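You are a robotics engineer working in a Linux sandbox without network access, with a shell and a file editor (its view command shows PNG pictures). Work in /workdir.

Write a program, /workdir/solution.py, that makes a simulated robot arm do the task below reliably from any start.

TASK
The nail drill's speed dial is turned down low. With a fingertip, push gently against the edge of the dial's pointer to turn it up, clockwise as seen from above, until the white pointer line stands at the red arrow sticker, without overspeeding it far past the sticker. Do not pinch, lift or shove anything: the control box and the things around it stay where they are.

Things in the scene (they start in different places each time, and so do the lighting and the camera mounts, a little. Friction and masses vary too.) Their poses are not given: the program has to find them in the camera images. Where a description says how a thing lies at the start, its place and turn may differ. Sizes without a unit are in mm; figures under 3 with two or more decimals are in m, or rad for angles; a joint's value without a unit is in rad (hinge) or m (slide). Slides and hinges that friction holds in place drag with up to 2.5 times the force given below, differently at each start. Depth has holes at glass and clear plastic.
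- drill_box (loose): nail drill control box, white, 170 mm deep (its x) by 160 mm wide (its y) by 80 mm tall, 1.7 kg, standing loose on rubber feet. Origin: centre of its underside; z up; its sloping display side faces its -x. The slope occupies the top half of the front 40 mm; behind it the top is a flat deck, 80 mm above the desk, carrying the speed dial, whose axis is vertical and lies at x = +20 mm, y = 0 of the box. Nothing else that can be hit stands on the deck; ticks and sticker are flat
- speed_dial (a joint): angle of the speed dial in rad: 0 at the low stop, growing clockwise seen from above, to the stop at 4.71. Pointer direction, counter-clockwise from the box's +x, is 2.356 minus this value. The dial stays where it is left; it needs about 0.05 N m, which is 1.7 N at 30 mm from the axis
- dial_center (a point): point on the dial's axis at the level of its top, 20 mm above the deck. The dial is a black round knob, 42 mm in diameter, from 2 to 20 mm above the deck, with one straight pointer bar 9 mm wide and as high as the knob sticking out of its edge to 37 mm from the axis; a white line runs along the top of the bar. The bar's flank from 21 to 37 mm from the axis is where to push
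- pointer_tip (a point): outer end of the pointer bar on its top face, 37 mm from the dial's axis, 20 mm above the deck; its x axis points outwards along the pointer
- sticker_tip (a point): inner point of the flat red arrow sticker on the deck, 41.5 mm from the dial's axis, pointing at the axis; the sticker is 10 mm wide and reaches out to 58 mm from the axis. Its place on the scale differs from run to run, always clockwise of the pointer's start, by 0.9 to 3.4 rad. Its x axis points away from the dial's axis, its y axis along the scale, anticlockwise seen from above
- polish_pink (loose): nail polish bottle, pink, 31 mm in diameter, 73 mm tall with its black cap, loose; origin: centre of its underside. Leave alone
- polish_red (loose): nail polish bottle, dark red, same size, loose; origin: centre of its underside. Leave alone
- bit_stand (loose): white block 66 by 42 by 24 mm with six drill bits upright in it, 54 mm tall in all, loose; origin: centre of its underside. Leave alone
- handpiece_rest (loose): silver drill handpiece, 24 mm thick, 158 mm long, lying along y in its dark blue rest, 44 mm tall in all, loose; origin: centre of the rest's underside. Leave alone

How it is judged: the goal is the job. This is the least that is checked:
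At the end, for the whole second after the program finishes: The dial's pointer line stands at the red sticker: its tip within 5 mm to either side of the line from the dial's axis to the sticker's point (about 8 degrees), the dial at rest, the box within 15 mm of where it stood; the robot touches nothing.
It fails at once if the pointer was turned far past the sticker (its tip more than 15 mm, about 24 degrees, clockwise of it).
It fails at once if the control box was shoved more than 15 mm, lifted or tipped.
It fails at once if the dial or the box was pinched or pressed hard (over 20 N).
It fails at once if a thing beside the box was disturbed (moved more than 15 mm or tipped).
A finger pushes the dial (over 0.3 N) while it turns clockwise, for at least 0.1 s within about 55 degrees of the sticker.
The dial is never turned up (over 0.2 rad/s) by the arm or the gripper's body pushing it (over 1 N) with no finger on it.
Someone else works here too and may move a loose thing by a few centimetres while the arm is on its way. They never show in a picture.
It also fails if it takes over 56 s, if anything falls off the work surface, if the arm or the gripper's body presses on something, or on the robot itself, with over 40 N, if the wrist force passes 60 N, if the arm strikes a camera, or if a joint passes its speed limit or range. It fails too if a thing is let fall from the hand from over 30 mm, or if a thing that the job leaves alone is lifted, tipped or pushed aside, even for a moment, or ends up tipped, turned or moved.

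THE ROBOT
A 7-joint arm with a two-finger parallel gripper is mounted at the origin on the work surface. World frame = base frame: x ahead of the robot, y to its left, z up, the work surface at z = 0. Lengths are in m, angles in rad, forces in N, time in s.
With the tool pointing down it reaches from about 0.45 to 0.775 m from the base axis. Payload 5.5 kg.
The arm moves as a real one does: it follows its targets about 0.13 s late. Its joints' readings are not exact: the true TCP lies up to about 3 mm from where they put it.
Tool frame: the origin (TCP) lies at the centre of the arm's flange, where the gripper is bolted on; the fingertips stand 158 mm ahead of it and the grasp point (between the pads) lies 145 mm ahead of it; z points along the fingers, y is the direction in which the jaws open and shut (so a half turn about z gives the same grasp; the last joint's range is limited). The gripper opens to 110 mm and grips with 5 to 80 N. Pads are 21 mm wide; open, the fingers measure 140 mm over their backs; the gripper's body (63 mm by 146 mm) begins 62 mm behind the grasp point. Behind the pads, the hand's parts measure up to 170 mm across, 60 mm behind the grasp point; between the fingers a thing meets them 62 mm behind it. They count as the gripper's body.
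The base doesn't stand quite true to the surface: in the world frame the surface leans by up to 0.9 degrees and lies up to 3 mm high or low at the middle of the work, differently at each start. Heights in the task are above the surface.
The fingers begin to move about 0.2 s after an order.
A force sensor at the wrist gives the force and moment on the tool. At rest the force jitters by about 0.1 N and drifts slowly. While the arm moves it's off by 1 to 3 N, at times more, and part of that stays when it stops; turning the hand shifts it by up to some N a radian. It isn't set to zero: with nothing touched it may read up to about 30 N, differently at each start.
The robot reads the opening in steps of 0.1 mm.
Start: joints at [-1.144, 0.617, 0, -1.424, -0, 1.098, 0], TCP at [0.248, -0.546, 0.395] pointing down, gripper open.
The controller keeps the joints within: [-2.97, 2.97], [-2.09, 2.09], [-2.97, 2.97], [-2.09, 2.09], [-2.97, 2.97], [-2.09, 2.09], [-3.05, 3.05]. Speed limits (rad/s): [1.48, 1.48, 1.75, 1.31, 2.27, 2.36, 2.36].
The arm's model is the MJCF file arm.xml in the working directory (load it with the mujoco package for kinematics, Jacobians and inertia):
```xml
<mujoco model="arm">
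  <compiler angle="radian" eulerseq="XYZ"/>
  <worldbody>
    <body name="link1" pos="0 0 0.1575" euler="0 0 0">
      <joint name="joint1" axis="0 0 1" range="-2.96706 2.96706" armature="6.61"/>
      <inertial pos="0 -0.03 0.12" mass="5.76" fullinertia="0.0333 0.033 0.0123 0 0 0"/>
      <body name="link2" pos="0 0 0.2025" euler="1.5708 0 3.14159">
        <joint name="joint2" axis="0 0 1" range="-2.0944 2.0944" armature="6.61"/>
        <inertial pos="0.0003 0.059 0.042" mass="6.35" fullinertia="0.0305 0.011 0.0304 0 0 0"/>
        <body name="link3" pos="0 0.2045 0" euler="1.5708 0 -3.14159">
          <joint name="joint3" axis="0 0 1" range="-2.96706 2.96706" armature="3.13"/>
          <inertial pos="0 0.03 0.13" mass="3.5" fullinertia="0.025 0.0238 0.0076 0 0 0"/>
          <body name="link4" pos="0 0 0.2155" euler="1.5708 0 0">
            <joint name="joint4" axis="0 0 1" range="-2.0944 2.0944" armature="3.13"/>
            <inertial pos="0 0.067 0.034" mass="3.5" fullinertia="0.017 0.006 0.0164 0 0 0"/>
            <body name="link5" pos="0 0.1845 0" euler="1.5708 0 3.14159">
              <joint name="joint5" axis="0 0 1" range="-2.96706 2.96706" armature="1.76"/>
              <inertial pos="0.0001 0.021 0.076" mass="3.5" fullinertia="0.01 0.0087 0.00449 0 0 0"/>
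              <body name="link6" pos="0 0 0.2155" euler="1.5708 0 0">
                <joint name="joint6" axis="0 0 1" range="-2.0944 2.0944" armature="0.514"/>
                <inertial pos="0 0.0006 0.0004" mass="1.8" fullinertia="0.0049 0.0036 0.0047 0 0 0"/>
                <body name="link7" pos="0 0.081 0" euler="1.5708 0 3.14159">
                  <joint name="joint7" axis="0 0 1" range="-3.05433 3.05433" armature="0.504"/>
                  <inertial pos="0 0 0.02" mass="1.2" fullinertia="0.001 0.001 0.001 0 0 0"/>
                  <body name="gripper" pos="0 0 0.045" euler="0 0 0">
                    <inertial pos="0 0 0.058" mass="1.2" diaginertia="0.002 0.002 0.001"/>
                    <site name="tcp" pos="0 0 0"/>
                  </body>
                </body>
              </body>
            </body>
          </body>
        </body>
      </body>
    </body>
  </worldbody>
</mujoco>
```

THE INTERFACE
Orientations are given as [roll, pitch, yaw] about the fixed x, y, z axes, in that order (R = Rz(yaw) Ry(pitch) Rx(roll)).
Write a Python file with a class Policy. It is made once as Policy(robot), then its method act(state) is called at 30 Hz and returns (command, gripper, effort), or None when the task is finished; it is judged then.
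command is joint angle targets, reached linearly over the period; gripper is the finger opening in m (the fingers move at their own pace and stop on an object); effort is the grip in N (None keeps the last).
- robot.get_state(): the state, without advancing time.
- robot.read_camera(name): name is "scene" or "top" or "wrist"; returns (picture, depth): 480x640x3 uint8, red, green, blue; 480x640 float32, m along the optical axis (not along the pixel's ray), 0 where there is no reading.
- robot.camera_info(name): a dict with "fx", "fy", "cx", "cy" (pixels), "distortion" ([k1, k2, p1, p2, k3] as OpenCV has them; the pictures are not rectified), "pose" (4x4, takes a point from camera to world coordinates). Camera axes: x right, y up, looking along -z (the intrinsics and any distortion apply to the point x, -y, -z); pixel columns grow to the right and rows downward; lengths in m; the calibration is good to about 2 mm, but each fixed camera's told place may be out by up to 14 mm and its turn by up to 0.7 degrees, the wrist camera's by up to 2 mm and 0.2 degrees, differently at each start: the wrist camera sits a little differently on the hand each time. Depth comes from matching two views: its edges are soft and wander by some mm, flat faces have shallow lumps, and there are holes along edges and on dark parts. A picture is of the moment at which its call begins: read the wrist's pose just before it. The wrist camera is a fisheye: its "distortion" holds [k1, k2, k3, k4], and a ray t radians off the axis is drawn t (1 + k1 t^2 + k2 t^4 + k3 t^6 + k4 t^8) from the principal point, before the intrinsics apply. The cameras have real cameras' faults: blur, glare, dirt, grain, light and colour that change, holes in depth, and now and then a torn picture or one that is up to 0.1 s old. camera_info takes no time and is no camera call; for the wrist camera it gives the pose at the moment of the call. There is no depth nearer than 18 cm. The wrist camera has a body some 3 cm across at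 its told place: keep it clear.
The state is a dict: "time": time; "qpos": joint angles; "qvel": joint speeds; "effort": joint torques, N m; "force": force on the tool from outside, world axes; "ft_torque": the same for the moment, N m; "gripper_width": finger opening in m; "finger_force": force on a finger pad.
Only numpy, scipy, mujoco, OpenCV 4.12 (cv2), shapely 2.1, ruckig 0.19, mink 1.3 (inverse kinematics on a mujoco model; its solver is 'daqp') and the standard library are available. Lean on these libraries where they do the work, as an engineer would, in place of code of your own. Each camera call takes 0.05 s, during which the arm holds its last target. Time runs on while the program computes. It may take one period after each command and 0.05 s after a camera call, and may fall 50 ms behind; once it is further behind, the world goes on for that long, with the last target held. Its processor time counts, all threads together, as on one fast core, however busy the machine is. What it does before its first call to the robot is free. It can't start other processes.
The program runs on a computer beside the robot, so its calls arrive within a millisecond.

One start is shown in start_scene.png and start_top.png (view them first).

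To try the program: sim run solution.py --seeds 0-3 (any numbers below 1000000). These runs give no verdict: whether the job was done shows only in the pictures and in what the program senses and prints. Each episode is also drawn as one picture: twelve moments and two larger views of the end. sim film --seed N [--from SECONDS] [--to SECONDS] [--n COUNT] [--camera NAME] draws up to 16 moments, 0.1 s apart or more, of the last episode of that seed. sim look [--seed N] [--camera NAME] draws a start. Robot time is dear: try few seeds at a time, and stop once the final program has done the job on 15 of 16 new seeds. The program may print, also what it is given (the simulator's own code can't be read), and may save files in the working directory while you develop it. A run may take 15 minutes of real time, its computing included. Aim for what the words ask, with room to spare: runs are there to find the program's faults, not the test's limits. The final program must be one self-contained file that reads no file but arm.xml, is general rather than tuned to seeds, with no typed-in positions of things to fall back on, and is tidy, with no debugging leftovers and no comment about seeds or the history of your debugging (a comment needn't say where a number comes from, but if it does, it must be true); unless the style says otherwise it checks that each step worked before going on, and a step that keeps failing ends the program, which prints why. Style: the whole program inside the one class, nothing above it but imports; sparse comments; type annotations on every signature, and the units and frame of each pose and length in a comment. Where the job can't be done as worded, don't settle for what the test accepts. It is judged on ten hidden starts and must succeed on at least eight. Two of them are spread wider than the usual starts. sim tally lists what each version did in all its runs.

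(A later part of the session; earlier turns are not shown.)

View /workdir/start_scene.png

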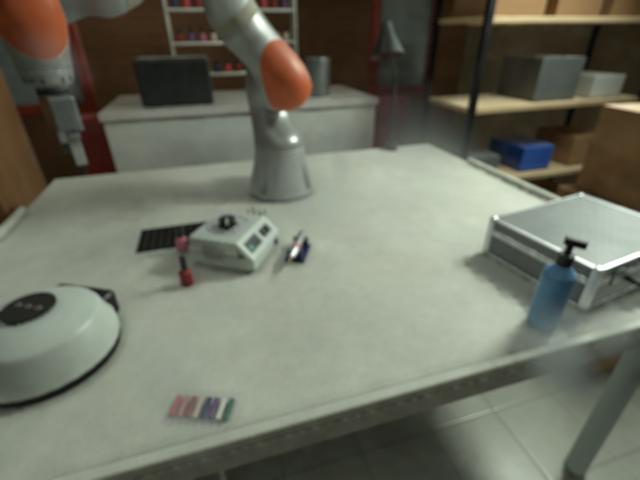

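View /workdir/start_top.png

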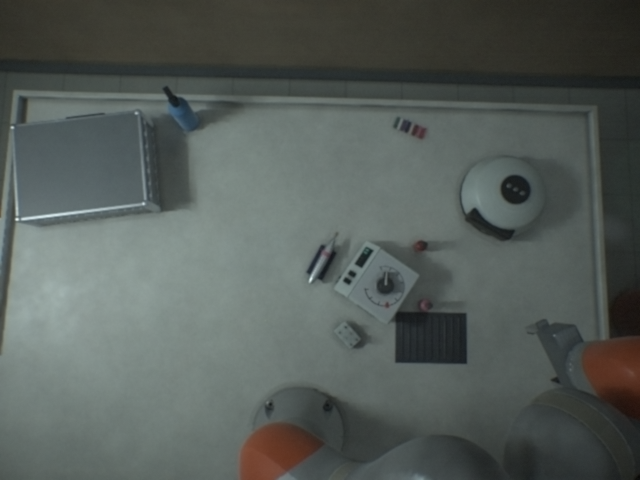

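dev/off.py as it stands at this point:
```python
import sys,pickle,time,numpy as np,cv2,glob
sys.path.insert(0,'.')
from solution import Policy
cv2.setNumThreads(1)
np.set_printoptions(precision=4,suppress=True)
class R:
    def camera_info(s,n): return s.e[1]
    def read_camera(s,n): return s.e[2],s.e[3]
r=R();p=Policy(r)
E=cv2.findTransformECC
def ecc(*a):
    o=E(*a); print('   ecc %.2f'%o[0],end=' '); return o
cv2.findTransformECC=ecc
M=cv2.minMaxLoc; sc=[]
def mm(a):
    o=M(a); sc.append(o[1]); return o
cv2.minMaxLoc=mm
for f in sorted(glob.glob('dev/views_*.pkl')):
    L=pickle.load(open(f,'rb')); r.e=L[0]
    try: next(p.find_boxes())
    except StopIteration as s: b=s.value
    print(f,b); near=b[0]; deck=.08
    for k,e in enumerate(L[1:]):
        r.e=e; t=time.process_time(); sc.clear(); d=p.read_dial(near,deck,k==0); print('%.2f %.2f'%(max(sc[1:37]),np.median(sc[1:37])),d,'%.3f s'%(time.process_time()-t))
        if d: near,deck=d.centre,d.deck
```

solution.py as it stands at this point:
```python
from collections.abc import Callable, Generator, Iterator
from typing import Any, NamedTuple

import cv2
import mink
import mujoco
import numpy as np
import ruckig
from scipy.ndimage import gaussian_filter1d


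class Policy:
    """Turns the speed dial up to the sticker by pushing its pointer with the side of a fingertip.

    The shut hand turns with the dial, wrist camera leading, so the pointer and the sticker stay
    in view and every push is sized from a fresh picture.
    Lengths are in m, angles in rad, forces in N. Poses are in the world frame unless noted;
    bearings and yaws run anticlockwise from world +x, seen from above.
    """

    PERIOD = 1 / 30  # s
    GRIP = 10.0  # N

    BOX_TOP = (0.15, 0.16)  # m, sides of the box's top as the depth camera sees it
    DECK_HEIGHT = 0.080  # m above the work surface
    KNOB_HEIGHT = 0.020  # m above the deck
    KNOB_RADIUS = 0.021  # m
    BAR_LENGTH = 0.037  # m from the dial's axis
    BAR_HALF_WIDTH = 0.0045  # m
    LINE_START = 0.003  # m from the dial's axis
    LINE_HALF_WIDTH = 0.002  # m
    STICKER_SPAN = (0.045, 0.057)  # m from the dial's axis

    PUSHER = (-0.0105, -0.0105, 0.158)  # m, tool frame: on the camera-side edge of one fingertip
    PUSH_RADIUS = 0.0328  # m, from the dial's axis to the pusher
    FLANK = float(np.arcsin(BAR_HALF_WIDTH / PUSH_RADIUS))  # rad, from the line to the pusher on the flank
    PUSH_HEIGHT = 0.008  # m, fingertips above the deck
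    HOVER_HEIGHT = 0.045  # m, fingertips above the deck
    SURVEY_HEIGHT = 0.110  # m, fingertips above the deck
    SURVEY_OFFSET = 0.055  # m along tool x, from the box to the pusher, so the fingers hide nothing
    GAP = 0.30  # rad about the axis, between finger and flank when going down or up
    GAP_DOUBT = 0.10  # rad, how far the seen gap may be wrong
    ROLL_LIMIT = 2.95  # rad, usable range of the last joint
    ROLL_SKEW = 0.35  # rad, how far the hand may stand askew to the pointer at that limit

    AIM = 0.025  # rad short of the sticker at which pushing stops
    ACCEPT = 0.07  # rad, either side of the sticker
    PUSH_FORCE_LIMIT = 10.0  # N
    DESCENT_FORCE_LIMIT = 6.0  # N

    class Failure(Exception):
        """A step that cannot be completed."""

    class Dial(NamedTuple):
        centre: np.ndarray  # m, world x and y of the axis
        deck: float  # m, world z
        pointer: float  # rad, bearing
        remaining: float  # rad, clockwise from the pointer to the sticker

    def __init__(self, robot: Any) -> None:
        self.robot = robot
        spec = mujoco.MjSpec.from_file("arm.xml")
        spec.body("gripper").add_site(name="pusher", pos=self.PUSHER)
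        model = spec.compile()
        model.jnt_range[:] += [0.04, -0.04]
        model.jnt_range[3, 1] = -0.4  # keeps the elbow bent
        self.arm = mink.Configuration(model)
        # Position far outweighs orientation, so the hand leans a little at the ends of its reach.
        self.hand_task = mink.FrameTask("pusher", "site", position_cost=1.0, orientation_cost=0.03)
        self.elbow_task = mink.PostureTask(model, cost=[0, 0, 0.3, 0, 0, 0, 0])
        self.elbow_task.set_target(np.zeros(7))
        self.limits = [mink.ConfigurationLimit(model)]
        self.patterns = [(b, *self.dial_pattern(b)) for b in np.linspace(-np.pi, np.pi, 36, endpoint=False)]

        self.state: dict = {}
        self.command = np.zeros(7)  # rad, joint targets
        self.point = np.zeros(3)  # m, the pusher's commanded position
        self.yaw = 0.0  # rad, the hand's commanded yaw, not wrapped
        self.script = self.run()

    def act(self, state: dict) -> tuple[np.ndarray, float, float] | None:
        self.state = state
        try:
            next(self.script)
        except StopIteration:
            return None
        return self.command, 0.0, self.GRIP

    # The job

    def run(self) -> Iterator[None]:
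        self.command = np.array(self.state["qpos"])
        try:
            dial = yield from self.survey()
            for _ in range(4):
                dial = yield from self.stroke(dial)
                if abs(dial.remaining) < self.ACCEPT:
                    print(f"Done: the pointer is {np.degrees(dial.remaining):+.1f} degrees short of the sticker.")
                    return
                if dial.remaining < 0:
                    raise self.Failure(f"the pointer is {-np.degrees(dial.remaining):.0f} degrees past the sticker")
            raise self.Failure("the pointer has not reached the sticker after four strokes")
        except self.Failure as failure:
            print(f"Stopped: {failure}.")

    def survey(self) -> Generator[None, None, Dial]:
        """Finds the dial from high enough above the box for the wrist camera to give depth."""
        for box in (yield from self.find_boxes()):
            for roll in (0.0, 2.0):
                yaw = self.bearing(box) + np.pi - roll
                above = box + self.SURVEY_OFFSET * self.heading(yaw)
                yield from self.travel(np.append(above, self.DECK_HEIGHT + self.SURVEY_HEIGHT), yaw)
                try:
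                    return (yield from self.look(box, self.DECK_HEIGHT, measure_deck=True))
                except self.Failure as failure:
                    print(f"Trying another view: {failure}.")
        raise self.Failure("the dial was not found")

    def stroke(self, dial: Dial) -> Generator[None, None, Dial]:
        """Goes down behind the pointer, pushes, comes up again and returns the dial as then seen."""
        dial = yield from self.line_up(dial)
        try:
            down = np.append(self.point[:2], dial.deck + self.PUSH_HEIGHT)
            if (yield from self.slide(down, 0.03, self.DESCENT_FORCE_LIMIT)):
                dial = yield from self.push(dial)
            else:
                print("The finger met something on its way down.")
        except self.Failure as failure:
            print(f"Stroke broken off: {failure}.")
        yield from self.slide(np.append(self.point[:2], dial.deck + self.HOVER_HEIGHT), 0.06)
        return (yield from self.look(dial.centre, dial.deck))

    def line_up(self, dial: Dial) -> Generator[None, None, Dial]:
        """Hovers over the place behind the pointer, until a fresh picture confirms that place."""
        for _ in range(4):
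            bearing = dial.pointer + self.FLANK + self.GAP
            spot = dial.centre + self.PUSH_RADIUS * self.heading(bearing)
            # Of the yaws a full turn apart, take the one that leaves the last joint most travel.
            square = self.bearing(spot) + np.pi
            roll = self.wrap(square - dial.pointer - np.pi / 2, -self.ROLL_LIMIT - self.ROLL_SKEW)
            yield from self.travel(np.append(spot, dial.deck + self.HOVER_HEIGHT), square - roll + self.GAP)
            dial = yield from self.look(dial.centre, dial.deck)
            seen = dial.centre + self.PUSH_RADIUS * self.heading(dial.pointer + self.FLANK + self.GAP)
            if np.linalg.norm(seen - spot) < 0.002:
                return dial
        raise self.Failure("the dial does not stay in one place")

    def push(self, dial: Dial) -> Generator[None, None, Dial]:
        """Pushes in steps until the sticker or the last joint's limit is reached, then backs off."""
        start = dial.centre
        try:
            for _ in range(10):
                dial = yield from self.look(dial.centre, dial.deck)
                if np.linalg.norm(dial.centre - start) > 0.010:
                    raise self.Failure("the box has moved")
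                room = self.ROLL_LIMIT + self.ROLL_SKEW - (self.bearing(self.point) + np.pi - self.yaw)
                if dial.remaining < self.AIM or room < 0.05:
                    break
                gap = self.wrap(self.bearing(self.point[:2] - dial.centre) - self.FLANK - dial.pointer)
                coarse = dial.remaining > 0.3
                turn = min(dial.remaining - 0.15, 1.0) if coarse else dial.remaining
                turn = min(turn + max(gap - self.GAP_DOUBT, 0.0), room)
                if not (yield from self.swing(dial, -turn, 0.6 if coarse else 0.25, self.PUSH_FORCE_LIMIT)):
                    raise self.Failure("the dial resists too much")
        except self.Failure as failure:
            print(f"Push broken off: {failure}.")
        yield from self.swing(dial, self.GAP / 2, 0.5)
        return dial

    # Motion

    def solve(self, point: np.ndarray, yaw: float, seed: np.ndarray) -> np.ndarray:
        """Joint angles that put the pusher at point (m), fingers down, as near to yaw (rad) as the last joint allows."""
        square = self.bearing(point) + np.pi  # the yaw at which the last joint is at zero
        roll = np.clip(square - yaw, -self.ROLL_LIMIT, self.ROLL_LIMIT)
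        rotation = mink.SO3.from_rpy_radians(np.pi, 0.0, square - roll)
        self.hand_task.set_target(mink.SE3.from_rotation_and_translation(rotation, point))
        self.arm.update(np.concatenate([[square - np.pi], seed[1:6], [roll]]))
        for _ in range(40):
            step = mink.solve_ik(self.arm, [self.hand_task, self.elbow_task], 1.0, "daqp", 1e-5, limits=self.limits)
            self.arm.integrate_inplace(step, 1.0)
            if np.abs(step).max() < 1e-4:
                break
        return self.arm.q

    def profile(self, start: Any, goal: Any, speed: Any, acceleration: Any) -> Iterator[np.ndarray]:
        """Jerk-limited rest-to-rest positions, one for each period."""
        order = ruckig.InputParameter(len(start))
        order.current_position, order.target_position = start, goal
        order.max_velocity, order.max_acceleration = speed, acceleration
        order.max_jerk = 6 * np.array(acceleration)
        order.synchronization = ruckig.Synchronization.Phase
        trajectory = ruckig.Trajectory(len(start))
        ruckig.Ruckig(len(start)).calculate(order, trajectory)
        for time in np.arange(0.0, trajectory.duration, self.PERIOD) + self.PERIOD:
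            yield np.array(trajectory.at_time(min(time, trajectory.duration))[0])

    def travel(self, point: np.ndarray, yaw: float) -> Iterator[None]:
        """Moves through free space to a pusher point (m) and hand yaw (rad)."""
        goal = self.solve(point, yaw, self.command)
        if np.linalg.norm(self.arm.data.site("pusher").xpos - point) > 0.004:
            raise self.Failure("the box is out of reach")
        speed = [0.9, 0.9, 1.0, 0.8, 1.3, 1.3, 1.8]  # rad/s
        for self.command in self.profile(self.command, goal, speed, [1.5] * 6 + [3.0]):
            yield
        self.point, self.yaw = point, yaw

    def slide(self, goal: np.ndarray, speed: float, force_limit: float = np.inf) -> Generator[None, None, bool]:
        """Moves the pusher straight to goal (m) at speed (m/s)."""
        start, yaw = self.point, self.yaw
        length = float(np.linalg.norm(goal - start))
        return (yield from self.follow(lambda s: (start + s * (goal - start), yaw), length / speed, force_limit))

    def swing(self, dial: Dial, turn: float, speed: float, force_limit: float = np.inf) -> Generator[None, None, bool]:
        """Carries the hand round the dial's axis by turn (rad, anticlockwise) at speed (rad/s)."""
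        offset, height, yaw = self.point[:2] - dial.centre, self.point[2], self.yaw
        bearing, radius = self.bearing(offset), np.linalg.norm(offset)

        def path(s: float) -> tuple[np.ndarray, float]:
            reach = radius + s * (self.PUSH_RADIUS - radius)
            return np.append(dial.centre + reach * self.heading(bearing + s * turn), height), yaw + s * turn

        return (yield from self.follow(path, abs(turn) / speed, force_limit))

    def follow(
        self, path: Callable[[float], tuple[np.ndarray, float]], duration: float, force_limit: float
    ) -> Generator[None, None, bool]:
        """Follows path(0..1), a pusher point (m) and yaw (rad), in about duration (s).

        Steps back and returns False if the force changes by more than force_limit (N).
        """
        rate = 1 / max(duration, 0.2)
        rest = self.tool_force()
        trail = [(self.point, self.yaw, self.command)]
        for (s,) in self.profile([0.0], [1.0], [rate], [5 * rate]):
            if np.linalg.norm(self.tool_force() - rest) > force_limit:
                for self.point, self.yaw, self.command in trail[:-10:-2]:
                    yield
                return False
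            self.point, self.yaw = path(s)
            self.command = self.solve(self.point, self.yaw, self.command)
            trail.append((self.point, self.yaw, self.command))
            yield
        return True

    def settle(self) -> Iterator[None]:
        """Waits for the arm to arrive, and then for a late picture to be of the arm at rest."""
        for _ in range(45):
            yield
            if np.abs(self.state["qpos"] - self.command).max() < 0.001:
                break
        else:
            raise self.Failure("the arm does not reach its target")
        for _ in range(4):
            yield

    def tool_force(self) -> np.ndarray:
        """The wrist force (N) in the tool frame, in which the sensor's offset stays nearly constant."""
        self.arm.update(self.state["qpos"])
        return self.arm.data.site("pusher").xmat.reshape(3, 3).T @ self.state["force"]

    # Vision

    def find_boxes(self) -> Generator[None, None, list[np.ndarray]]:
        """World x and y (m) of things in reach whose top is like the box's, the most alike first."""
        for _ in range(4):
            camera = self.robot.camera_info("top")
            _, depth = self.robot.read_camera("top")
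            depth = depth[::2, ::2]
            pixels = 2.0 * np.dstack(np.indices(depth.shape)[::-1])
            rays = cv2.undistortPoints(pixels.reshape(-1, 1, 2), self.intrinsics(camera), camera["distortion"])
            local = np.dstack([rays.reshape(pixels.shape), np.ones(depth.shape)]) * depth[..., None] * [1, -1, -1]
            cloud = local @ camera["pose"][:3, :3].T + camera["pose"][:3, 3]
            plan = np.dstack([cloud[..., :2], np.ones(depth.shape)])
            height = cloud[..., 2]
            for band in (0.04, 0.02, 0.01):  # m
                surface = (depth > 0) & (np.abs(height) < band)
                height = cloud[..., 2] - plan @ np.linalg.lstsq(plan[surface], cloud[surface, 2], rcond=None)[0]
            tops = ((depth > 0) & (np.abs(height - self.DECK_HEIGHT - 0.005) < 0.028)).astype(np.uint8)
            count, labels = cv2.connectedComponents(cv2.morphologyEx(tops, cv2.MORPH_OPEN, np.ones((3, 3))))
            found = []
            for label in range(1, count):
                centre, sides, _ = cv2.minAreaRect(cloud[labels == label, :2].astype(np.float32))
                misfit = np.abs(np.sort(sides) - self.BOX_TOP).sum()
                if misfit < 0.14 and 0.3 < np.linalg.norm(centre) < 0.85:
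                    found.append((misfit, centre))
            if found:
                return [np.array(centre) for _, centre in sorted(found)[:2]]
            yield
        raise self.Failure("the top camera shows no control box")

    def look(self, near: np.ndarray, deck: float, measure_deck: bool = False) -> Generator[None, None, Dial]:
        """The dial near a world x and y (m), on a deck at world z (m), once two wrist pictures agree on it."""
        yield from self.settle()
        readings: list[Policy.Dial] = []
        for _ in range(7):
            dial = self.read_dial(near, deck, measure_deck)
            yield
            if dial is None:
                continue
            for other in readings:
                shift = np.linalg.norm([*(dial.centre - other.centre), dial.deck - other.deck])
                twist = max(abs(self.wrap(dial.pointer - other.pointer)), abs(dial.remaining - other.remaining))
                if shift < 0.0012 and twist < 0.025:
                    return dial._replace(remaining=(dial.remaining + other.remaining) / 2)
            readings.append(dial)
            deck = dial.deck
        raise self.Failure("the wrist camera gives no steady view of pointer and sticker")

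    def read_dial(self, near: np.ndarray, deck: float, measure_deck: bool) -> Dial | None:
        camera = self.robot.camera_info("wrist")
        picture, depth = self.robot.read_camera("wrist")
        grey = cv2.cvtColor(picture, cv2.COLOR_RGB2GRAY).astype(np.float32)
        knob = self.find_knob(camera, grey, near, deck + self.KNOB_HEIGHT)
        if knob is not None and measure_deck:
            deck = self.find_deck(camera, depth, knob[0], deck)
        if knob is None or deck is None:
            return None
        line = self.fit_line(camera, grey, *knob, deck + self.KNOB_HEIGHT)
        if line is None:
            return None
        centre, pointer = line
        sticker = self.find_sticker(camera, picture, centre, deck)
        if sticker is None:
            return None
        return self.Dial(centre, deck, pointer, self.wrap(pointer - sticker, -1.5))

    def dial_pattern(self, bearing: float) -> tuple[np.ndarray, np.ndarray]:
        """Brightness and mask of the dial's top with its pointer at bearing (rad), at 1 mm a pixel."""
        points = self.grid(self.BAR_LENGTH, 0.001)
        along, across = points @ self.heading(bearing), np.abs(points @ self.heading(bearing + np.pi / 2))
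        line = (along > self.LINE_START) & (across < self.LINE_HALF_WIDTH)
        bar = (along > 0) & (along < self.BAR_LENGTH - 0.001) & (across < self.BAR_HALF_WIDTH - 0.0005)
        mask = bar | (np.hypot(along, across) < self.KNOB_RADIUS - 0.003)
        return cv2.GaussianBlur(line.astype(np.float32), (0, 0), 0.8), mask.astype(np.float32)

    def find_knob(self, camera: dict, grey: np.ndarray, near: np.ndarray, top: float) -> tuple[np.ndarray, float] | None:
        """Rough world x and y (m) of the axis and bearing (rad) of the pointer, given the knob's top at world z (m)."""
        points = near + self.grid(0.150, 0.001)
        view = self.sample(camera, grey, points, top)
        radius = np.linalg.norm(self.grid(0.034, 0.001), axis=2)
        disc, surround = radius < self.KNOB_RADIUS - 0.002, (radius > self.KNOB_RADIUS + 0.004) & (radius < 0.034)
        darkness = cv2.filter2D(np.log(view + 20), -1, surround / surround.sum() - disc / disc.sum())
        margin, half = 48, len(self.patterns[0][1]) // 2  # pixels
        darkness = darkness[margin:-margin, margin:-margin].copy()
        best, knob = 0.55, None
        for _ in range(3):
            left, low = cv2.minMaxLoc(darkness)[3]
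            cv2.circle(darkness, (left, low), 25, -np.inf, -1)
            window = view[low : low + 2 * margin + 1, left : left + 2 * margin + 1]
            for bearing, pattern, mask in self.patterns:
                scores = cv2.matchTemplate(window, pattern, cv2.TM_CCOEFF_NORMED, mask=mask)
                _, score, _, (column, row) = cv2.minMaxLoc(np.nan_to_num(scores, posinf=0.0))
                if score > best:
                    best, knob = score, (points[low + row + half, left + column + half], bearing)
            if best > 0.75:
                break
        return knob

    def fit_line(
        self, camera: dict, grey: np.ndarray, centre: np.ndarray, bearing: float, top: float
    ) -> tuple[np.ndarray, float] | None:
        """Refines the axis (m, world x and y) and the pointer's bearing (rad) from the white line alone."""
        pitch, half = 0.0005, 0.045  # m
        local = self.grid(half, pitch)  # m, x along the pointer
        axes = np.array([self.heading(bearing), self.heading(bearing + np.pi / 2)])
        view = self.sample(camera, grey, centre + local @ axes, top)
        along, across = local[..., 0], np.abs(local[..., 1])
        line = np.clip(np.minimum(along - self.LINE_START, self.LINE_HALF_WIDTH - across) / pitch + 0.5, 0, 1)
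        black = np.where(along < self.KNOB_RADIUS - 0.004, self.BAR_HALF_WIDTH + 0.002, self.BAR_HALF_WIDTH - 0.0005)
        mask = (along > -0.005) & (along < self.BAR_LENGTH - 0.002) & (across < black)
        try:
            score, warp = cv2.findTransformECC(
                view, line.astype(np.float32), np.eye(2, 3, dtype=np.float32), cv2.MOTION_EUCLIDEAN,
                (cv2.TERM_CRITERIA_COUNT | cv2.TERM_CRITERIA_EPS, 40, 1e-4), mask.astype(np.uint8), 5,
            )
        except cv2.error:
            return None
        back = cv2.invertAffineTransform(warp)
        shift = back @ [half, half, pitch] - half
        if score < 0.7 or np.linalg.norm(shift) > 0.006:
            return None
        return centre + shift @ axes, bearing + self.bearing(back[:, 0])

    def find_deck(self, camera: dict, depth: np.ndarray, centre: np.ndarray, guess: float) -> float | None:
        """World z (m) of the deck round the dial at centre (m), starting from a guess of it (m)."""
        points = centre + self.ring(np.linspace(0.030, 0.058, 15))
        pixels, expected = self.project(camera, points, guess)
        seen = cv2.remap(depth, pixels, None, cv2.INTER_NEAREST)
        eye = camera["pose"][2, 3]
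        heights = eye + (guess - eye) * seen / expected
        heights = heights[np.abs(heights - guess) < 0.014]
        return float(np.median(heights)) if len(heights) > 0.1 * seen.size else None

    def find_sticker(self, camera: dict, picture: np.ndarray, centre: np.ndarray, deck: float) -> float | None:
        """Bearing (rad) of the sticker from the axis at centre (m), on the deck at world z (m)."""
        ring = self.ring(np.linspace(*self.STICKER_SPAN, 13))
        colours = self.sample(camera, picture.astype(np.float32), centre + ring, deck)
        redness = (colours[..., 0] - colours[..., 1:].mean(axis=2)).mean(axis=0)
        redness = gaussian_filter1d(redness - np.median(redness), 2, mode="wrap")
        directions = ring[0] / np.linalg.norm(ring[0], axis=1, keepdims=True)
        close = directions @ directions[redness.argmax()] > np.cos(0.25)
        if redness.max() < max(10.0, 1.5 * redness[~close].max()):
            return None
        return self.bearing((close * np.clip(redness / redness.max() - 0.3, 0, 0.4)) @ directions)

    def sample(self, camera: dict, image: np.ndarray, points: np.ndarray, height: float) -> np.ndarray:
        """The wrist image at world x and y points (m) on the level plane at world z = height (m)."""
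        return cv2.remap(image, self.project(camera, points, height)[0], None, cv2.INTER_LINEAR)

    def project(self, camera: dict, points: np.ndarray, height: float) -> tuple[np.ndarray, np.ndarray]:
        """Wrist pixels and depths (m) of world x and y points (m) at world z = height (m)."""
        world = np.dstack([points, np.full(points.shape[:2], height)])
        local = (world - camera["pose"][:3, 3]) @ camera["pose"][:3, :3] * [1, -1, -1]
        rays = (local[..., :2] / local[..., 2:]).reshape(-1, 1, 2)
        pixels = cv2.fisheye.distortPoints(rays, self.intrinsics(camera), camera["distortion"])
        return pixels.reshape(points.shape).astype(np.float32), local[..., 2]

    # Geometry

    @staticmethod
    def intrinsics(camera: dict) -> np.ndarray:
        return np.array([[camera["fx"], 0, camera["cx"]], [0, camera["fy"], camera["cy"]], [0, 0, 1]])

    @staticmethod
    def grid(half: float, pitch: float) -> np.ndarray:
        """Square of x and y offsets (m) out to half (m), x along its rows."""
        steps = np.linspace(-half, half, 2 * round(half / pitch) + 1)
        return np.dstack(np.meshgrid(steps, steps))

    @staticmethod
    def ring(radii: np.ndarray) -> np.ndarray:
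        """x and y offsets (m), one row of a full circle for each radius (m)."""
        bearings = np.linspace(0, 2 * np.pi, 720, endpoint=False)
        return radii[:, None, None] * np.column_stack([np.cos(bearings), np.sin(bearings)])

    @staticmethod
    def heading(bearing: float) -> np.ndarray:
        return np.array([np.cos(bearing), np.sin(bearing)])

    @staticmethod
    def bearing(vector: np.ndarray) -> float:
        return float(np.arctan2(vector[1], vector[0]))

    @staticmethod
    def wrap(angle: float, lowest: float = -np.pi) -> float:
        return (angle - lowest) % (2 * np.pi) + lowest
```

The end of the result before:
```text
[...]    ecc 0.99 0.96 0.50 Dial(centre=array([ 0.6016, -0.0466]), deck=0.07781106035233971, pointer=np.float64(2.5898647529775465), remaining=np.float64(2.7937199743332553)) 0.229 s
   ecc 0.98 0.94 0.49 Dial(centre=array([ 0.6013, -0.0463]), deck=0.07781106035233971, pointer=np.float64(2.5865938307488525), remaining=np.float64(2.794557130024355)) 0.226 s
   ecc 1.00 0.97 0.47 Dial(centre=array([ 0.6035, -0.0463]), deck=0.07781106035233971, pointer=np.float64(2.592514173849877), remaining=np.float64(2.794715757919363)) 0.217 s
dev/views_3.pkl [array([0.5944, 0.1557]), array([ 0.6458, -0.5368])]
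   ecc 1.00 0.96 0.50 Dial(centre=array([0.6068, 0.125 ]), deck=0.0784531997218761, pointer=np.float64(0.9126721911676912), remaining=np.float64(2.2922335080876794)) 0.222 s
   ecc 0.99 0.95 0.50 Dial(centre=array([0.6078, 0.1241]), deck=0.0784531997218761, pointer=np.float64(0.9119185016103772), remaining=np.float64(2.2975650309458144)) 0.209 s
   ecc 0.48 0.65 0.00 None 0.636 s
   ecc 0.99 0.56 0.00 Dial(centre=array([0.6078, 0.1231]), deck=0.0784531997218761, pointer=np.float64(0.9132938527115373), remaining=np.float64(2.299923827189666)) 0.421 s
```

```bash
cd /workdir; cat > dev/ed.py <<'E'
s=open('solution.py').read()
a=s.index("    def dial_pattern(");b=s.index("    def fit_line(")
s=s[:a]+'''    def dial_pattern(self, bearing: float) -> tuple[np.ndarray, np.ndarray]:
        """Normalised brightness and mask of the dial's top with its pointer at bearing (rad), flattened."""
        points = self.grid(self.BAR_LENGTH, self.PIXEL)
        along, across = points @ self.heading(bearing), np.abs(points @ self.heading(bearing + np.pi / 2))
        line = (along > self.LINE_START) & (across < self.LINE_HALF_WIDTH)
        bar = (along > 0) & (along < self.BAR_LENGTH - 0.001) & (across < self.BAR_HALF_WIDTH - 0.0005)
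        mask = bar | (np.hypot(along, across) < self.KNOB_RADIUS - 0.003)
        pattern = cv2.GaussianBlur(line.astype(np.float32), (0, 0), 0.8)
        pattern = (pattern - pattern[mask].mean()) * mask
        return pattern.ravel() / np.linalg.norm(pattern), mask.ravel().astype(np.float32)

    def find_knob(self, camera: dict, grey: np.ndarray, near: np.ndarray, top: float) -> tuple[np.ndarray, float] | None:
        """Rough world x and y (m) of the axis and bearing (rad) of the pointer, given the knob's top at world z (m)."""
        points = near + self.grid(0.150, self.PIXEL)
        view = self.sample(camera, grey, points, top)
        radius = np.linalg.norm(self.grid(0.034, self.PIXEL), axis=2)
        disc, surround = radius < self.KNOB_RADIUS - 0.002, (radius > self.KNOB_RADIUS + 0.004) & (radius < 0.034)
        spots = cv2.morphologyEx(np.log(view + 20), cv2.MORPH_BLACKHAT, np.ones(radius.shape))
        half, slack = round(self.BAR_LENGTH / self.PIXEL), 11  # pixels
        margin = half + slack
        darkness = cv2.filter2D(spots, -1, disc / disc.sum() - surround / surround.sum())
        darkness = darkness[margin:-margin, margin:-margin].copy()
        best, knob = 0.6, None
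        for _ in range(5):
            left, low = cv2.minMaxLoc(darkness)[3]
            cv2.circle(darkness, (left, low), 2 * slack, -np.inf, -1)
            window = view[low : low + 2 * margin + 1, left : left + 2 * margin + 1]
            patches = sliding_window_view(window - window.mean(), (2 * half + 1,) * 2).reshape((2 * slack + 1) ** 2, -1)
            spread = patches**2 @ self.masks.T - (patches @ self.masks.T) ** 2 / self.masks.sum(axis=1)
            scores = patches @ self.patterns.T / np.sqrt(np.maximum(spread, 1e4))  # normalised correlation
            if scores.max() > best:
                row, column, turn = np.unravel_index(scores.argmax(), (2 * slack + 1, 2 * slack + 1, len(self.bearings)))
                best, knob = scores.max(), (points[low + row + half, left + column + half], float(self.bearings[turn]))
            if best > 0.8:
                break
        return knob

'''+s[b:]
s=s.replace('''        self.patterns = [(b, *self.dial_pattern(b)) for b in np.linspace(-np.pi, np.pi, 36, endpoint=False)]
''','''        self.bearings = np.linspace(-np.pi, np.pi, 48, endpoint=False)
        self.patterns, self.masks = map(np.array, zip(*map(self.dial_pattern, self.bearings)))
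''')
s=s.replace("import ruckig\n","import ruckig\nfrom numpy.lib.stride_tricks import sliding_window_view\n")
s=s.replace("    GRIP = 10.0  # N\n","    GRIP = 10.0  # N\n    PIXEL = 0.001  # m, pitch of the plan view searched for the knob\n")
s=s.replace("        return cv2.remap(image, self.project(camera, points, height)[0], None, cv2.INTER_LINEAR)","        pixels, _ = self.project(camera, points, height)\n        return cv2.remap(image, pixels, None, cv2.INTER_LINEAR, borderMode=cv2.BORDER_REPLICATE)")
open('solution.py','w').write(s)
E
python dev/ed.py; sed -i "s/'%.2f %.2f'%(max(sc\[1:37\]),np.median(sc\[1:37\]))/len(sc)/" dev/off.py; OPENBLAS_NUM_THREADS=1 python dev/off.py
cat > dev/mk.py <<'E'
# builds an instrumented copy of the solution
s=open('/workdir/solution.py').read().replace('class Policy:','class Base:').replace('Policy.Dial','Base.Dial')
s+='''

import pickle,os,time
class Rec:
    def __init__(s,r): s.r=r; s.log=[]
    def camera_info(s,n): s.i=s.r.camera_info(n); return s.i
    def read_camera(s,n):
        o=s.r.read_camera(n); s.log.append([n,s.i,o[0],o[1].astype(np.float16)]); return o
class Policy(Base):
    def __init__(s,r):
        super().__init__(Rec(r)); s.tr=[]
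    def read_dial(s,near,deck,m):
        d=super().read_dial(near,deck,m); s.robot.log[-1].append((near,deck,m,None if d is None else tuple(d)))
        if d is None: print('  miss at %.1f'%s.state['time'])
        return d
    def look(s,*a,**k):
        d=yield from super().look(*a,**k)
        o=s.point[:2]-d.centre
        print('t%.1f c(%.4f %.4f) deck %.4f ptr %.3f rem %.3f | h %.3f r %.4f gap %.3f q7 %.2f F %s'%(s.state['time'],*d.centre,d.deck,d.pointer,d.remaining,s.point[2]-d.deck,np.linalg.norm(o),s.wrap(s.bearing(o)-s.FLANK-d.pointer),s.command[6],s.tool_force().round(1)))
        return d
    def act(s,st):
        o=super().act(st); s.tr.append(np.r_[st['time'],s.tool_force(),s.point,st['qpos']])
        if o is None:
            os.makedirs('/workdir/dev/logs',exist_ok=True)
            c=[e[4][3][0] for e in s.robot.log if len(e)>4 and e[4][3]]
            f='/workdir/dev/logs/%d.pkl'%(time.time()*1000%1e9); print(f)
            pickle.dump((s.robot.log,np.array(s.tr)),open(f,'wb'))
        return o
'''
open('/workdir/dev/inst.py','w').write(s)
E
python dev/mk.py
```

```text
dev/views_0.pkl [array([ 0.4934, -0.0936])]
   ecc 0.99 1 Dial(centre=array([ 0.4886, -0.0734]), deck=0.07807156987963959, pointer=-3.1364743482605597, remaining=1.417569617491651) 0.128 s
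   ecc 0.99 1 Dial(centre=array([ 0.4864, -0.0737]), deck=0.07807156987963959, pointer=-3.138947877921634, remaining=1.420913479373132) 0.111 s
   ecc 0.99 1 Dial(centre=array([ 0.4864, -0.0738]), deck=0.07807156987963959, pointer=-3.138057978945323, remaining=1.42199294147263) 0.102 s
   ecc 1.00 1 Dial(centre=array([ 0.4865, -0.0719]), deck=0.07807156987963959, pointer=-3.135503993491181, remaining=1.4224625629054346) 0.101 s
dev/views_1.pkl [array([0.5089, 0.0464])]
   ecc 0.94 1 Dial(centre=array([0.4834, 0.0501]), deck=0.08347469397724727, pointer=-1.4331309324842705, remaining=2.734053830396336) 0.125 s
   ecc 0.98 1 Dial(centre=array([0.4821, 0.051 ]), deck=0.08347469397724727, pointer=-1.4315768563900901, remaining=2.7390145258281304) 0.075 s
   ecc 0.99 1 Dial(centre=array([0.4821, 0.0509]), deck=0.08347469397724727, pointer=-1.431526367530675, remaining=2.739593853440657) 0.080 s
   ecc 0.99 1 Dial(centre=array([0.4833, 0.052 ]), deck=0.08347469397724727, pointer=-1.4348836247590198, remaining=2.734243749417888) 0.085 s
dev/views_2.pkl [array([ 0.6084, -0.0521])]
   ecc 0.99 1 Dial(centre=array([ 0.6021, -0.0481]), deck=0.07781106035233971, pointer=2.591203897982296, remaining=2.795270362166818) 0.082 s
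   ecc 0.99 1 Dial(centre=array([ 0.6016, -0.0466]), deck=0.07781106035233971, pointer=2.5898647529775465, remaining=2.7937199743332553) 0.079 s
   ecc 0.98 1 Dial(centre=array([ 0.6013, -0.0463]), deck=0.07781106035233971, pointer=2.5865938307488525, remaining=2.794557130024355) 0.077 s
   ecc 1.00 1 Dial(centre=array([ 0.6035, -0.0463]), deck=0.07781106035233971, pointer=2.592514173849877, remaining=2.794715757919363) 0.077 s
dev/views_3.pkl [array([0.5944, 0.1557]), array([ 0.6458, -0.5368])]
   ecc 1.00 1 Dial(centre=array([0.6068, 0.125 ]), deck=0.07842448828269982, pointer=0.9120892250178354, remaining=2.2915300481065195) 0.092 s
   ecc 0.99 1 Dial(centre=array([0.6078, 0.1241]), deck=0.07842448828269982, pointer=0.9126379740158068, remaining=2.2984203559485987) 0.082 s
   ecc 0.99 1 Dial(centre=array([0.6081, 0.124 ]), deck=0.07842448828269982, pointer=0.9112192956929999, remaining=2.2987256200692503) 0.078 s
   ecc 0.99 1 Dial(centre=array([0.6078, 0.1231]), deck=0.07842448828269982, pointer=0.9126992410713779, remaining=2.299116256912879) 0.077 s
```

```bash
cd /workdir; sim run dev/inst.py --seeds 0-2
```

```text
seed 0: ran (20.12 s)
  peaks (forces smoothed over 0.04 s; joint_speed as a share of its limit): {'wrist_N': 5.95, 'joint_speed': 0.76}
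  printed:
    t2.7 c(0.4834 0.0496) deck 0.0834 ptr -1.435 rem 2.736 | h 0.107 r 0.0304 gap -1.570 q7 0.02 F [ 4.1  3.2 10.9]
    t5.7 c(0.4849 0.0519) deck 0.0834 ptr -1.438 rem 2.730 | h 0.045 r 0.0340 gap 0.231 q7 -2.97 F [ 7.7  4.5 10.4]
    t6.3 c(0.4847 0.0520) deck 0.0834 ptr -1.434 rem 2.734 | h 0.045 r 0.0330 gap 0.299 q7 -2.97 F [ 7.7  4.4 10.8]
    t8.2 c(0.4852 0.0519) deck 0.0834 ptr -1.438 rem 2.730 | h 0.008 r 0.0327 gap 0.291 q7 -2.97 F [ 8.1  4.4 10.5]
    t11.1 c(0.4865 0.0504) deck 0.0834 ptr -2.396 rem 1.764 | h 0.008 r 0.0324 gap -0.001 q7 -2.36 F [12.   1.1 12.7]
    t13.7 c(0.4858 0.0478) deck 0.0834 ptr 2.793 rem 0.677 | h 0.008 r 0.0326 gap 0.011 q7 -1.28 F [10.4 -1.  10.6]
    t15.4 c(0.4847 0.0470) deck 0.0834 ptr 2.227 rem 0.117 | h 0.008 r 0.0325 gap 0.009 q7 -0.70 F [ 9.9 -0.2  8.6]
    t16.7 c(0.4844 0.0468) deck 0.0834 ptr 2.103 rem -0.007 | h 0.008 r 0.0327 gap 0.007 q7 -0.58 F [ 9.3 -0.3  9. ]
    t18.8 c(0.4845 0.0470) deck 0.0834 ptr 2.102 rem -0.001 | h 0.045 r 0.0328 gap 0.161 q7 -0.74 F [ 5.1  2.2 10.6]
    Done: the pointer is -0.1 degrees short of the sticker.
    /workdir/dev/logs/216607823.pkl
seed 1: ran (17.75 s)
  peaks (forces smoothed over 0.04 s; joint_speed as a share of its limit): {'wrist_N': 6.53, 'joint_speed': 0.61}
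  printed:
    t2.9 c(0.6068 0.1247) deck 0.0783 ptr 0.912 rem 2.293 | h 0.112 r 0.0678 gap 1.837 q7 0.02 F [-2.4 -0.5  2.8]
    t4.5 c(0.6069 0.1253) deck 0.0783 ptr 0.905 rem 2.282 | h 0.045 r 0.0322 gap 0.304 q7 0.63 F [-3.4 -1.7  2.9]
    t6.4 c(0.6068 0.1252) deck 0.0783 ptr 0.904 rem 2.279 | h 0.008 r 0.0324 gap 0.306 q7 0.63 F [-3.4 -1.7  2.8]
    t9.3 c(0.6080 0.1262) deck 0.0783 ptr -0.025 rem 1.358 | h 0.008 r 0.0315 gap 0.002 q7 1.78 F [-2.6  2.6  4.4]
    t11.8 c(0.6090 0.1265) deck 0.0783 ptr -1.029 rem 0.364 | h 0.008 r 0.0324 gap -0.025 q7 2.72 F [-3.7  3.3  2.5]
    t13.1 c(0.6094 0.1261) deck 0.0783 ptr -1.246 rem 0.154 | h 0.008 r 0.0323 gap -0.026 q7 2.92 F [-3.7  2.8  1.6]
    t14.4 c(0.6096 0.1261) deck 0.0783 ptr -1.410 rem -0.009 | h 0.008 r 0.0327 gap -0.024 q7 2.94 F [-3.5  1.3  1.9]
    t16.4 c(0.6091 0.1259) deck 0.0783 ptr -1.402 rem -0.005 | h 0.045 r 0.0329 gap 0.136 q7 2.92 F [-7.3  2.5  2.7]
    Done: the pointer is -0.3 degrees short of the sticker.
    /workdir/dev/logs/216597698.pkl
seed 2: ran (18.35 s)
  peaks (forces smoothed over 0.04 s; joint_speed as a share of its limit): {'wrist_N': 5.26, 'joint_speed': 0.74}
  printed:
    t2.5 c(0.6021 -0.0486) deck 0.0777 ptr 2.592 rem 2.795 | h 0.112 r 0.0485 gap 0.389 q7 0.02 F [ 0.5 -0.7  9.2]
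    t4.6 c(0.6037 -0.0497) deck 0.0777 ptr 2.589 rem 2.784 | h 0.045 r 0.0346 gap 0.276 q7 -1.42 F [0.6 2.3 8.8]
    t6.5 c(0.6038 -0.0501) deck 0.0777 ptr 2.590 rem 2.785 | h 0.008 r 0.0347 gap 0.262 q7 -1.42 F [0.6 2.2 9.3]
    t9.4 c(0.6006 -0.0496) deck 0.0777 ptr 1.632 rem 1.827 | h 0.008 r 0.0316 gap -0.035 q7 -0.18 F [3.5 3.  9. ]
    t11.9 c(0.5987 -0.0472) deck 0.0777 ptr 0.525 rem 0.720 | h 0.008 r 0.0328 gap -0.022 q7 0.82 F [ 1.  -0.5  9.2]
    t13.8 c(0.6000 -0.0450) deck 0.0777 ptr -0.120 rem 0.099 | h 0.008 r 0.0314 gap -0.014 q7 1.36 F [-0.4  2.6  9.7]
    t15.0 c(0.6004 -0.0447) deck 0.0777 ptr -0.229 rem -0.005 | h 0.008 r 0.0324 gap -0.014 q7 1.45 F [-0.1 -2.1  9. ]
    t17.1 c(0.6001 -0.0452) deck 0.0777 ptr -0.217 rem -0.004 | h 0.045 r 0.0331 gap 0.140 q7 1.31 F [-2.8 -1.1  9.4]
    Done: the pointer is -0.2 degrees short of the sticker.
    /workdir/dev/logs/216599870.pkl
seed 0 drawn, picture: /workdir/pics/film_9_0.png
seed 1 drawn, picture: /workdir/pics/film_9_1.png
seed 2 drawn, picture: /workdir/pics/film_9_2.png
3 run
```

View /workdir/pics/film_9_0.png

```bash
cd /workdir; cat > dev/v5.py <<'E'
import numpy as np,pickle,cv2,sys,glob
rows=[]
for f in sorted(glob.glob('dev/logs/*.pkl')):
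    L,tr=pickle.load(open(f,'rb'))
    w=[e for e in L if e[0]=='wrist']
    rows.append(np.hstack([cv2.resize(w[k][2][150:340,210:450,::-1],None,fx=2,fy=2) for k in (-11,-9,-3,-1)]))
    d=np.diff(tr[:,1:4],axis=0)
cv2.imwrite('dev/o.png',np.vstack(rows))
try:
    import matplotlib; matplotlib.use('Agg'); import matplotlib.pyplot as P
    fs=sorted(glob.glob('dev/logs/*.pkl')); _,ax=P.subplots(len(fs),figsize=(14,9))
    for a,f in zip(ax,fs):
        tr=pickle.load(open(f,'rb'))[1]; a.plot(tr[:,0],tr[:,1:4]-tr[0,1:4]); a.plot(tr[1:,0],tr[1:,6]*50,'k'); a.grid()
    P.savefig('dev/f.png')
except Exception as e: print(e)
E
python dev/v5.py
```

View /workdir/dev/o.png

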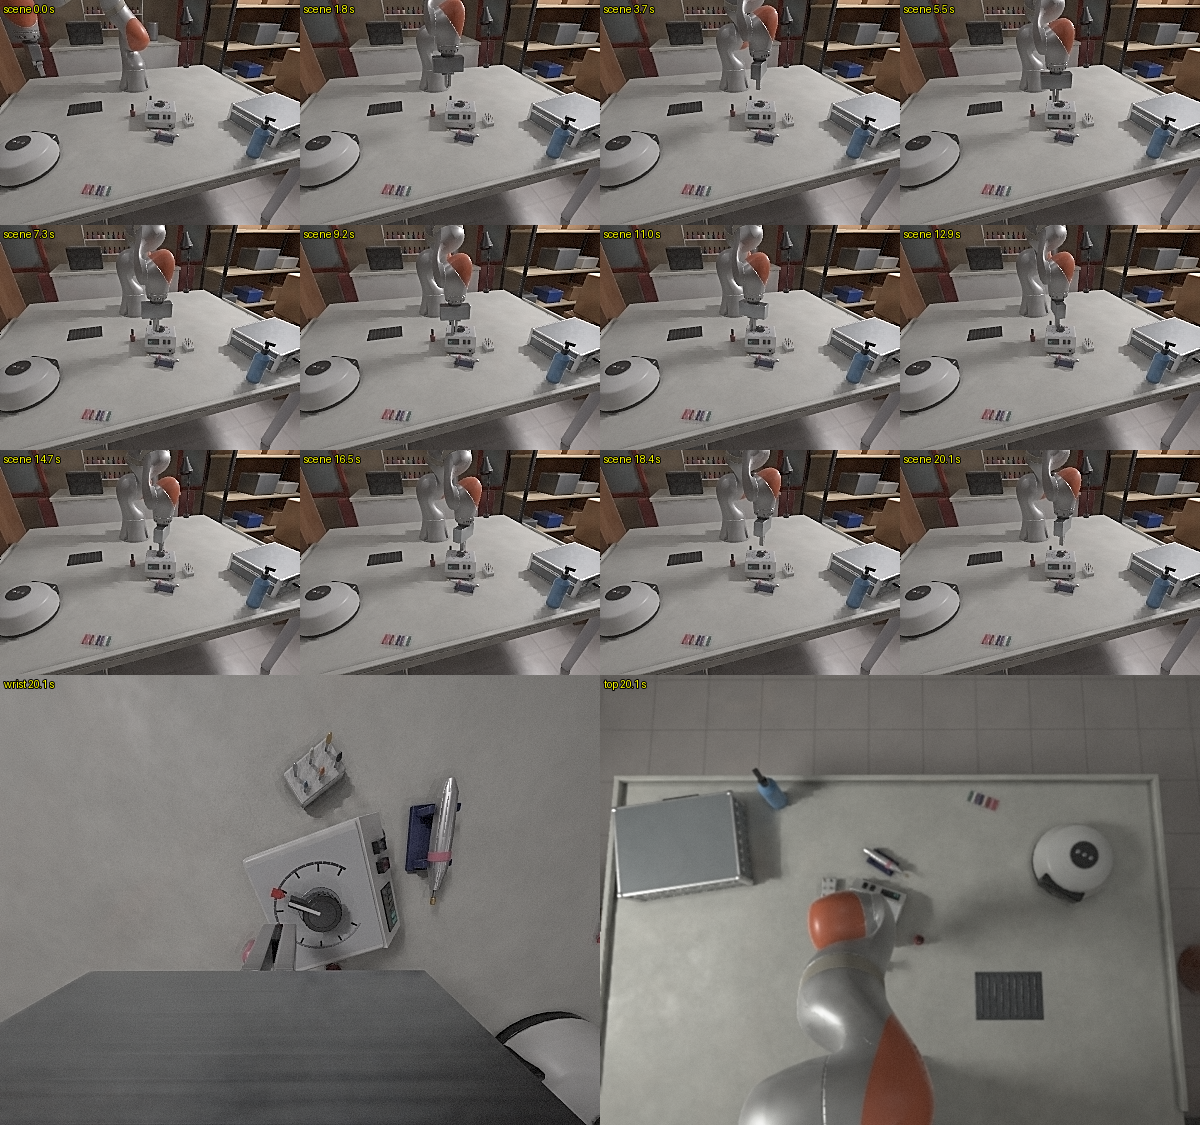

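```text
No module named 'matplotlib'
```

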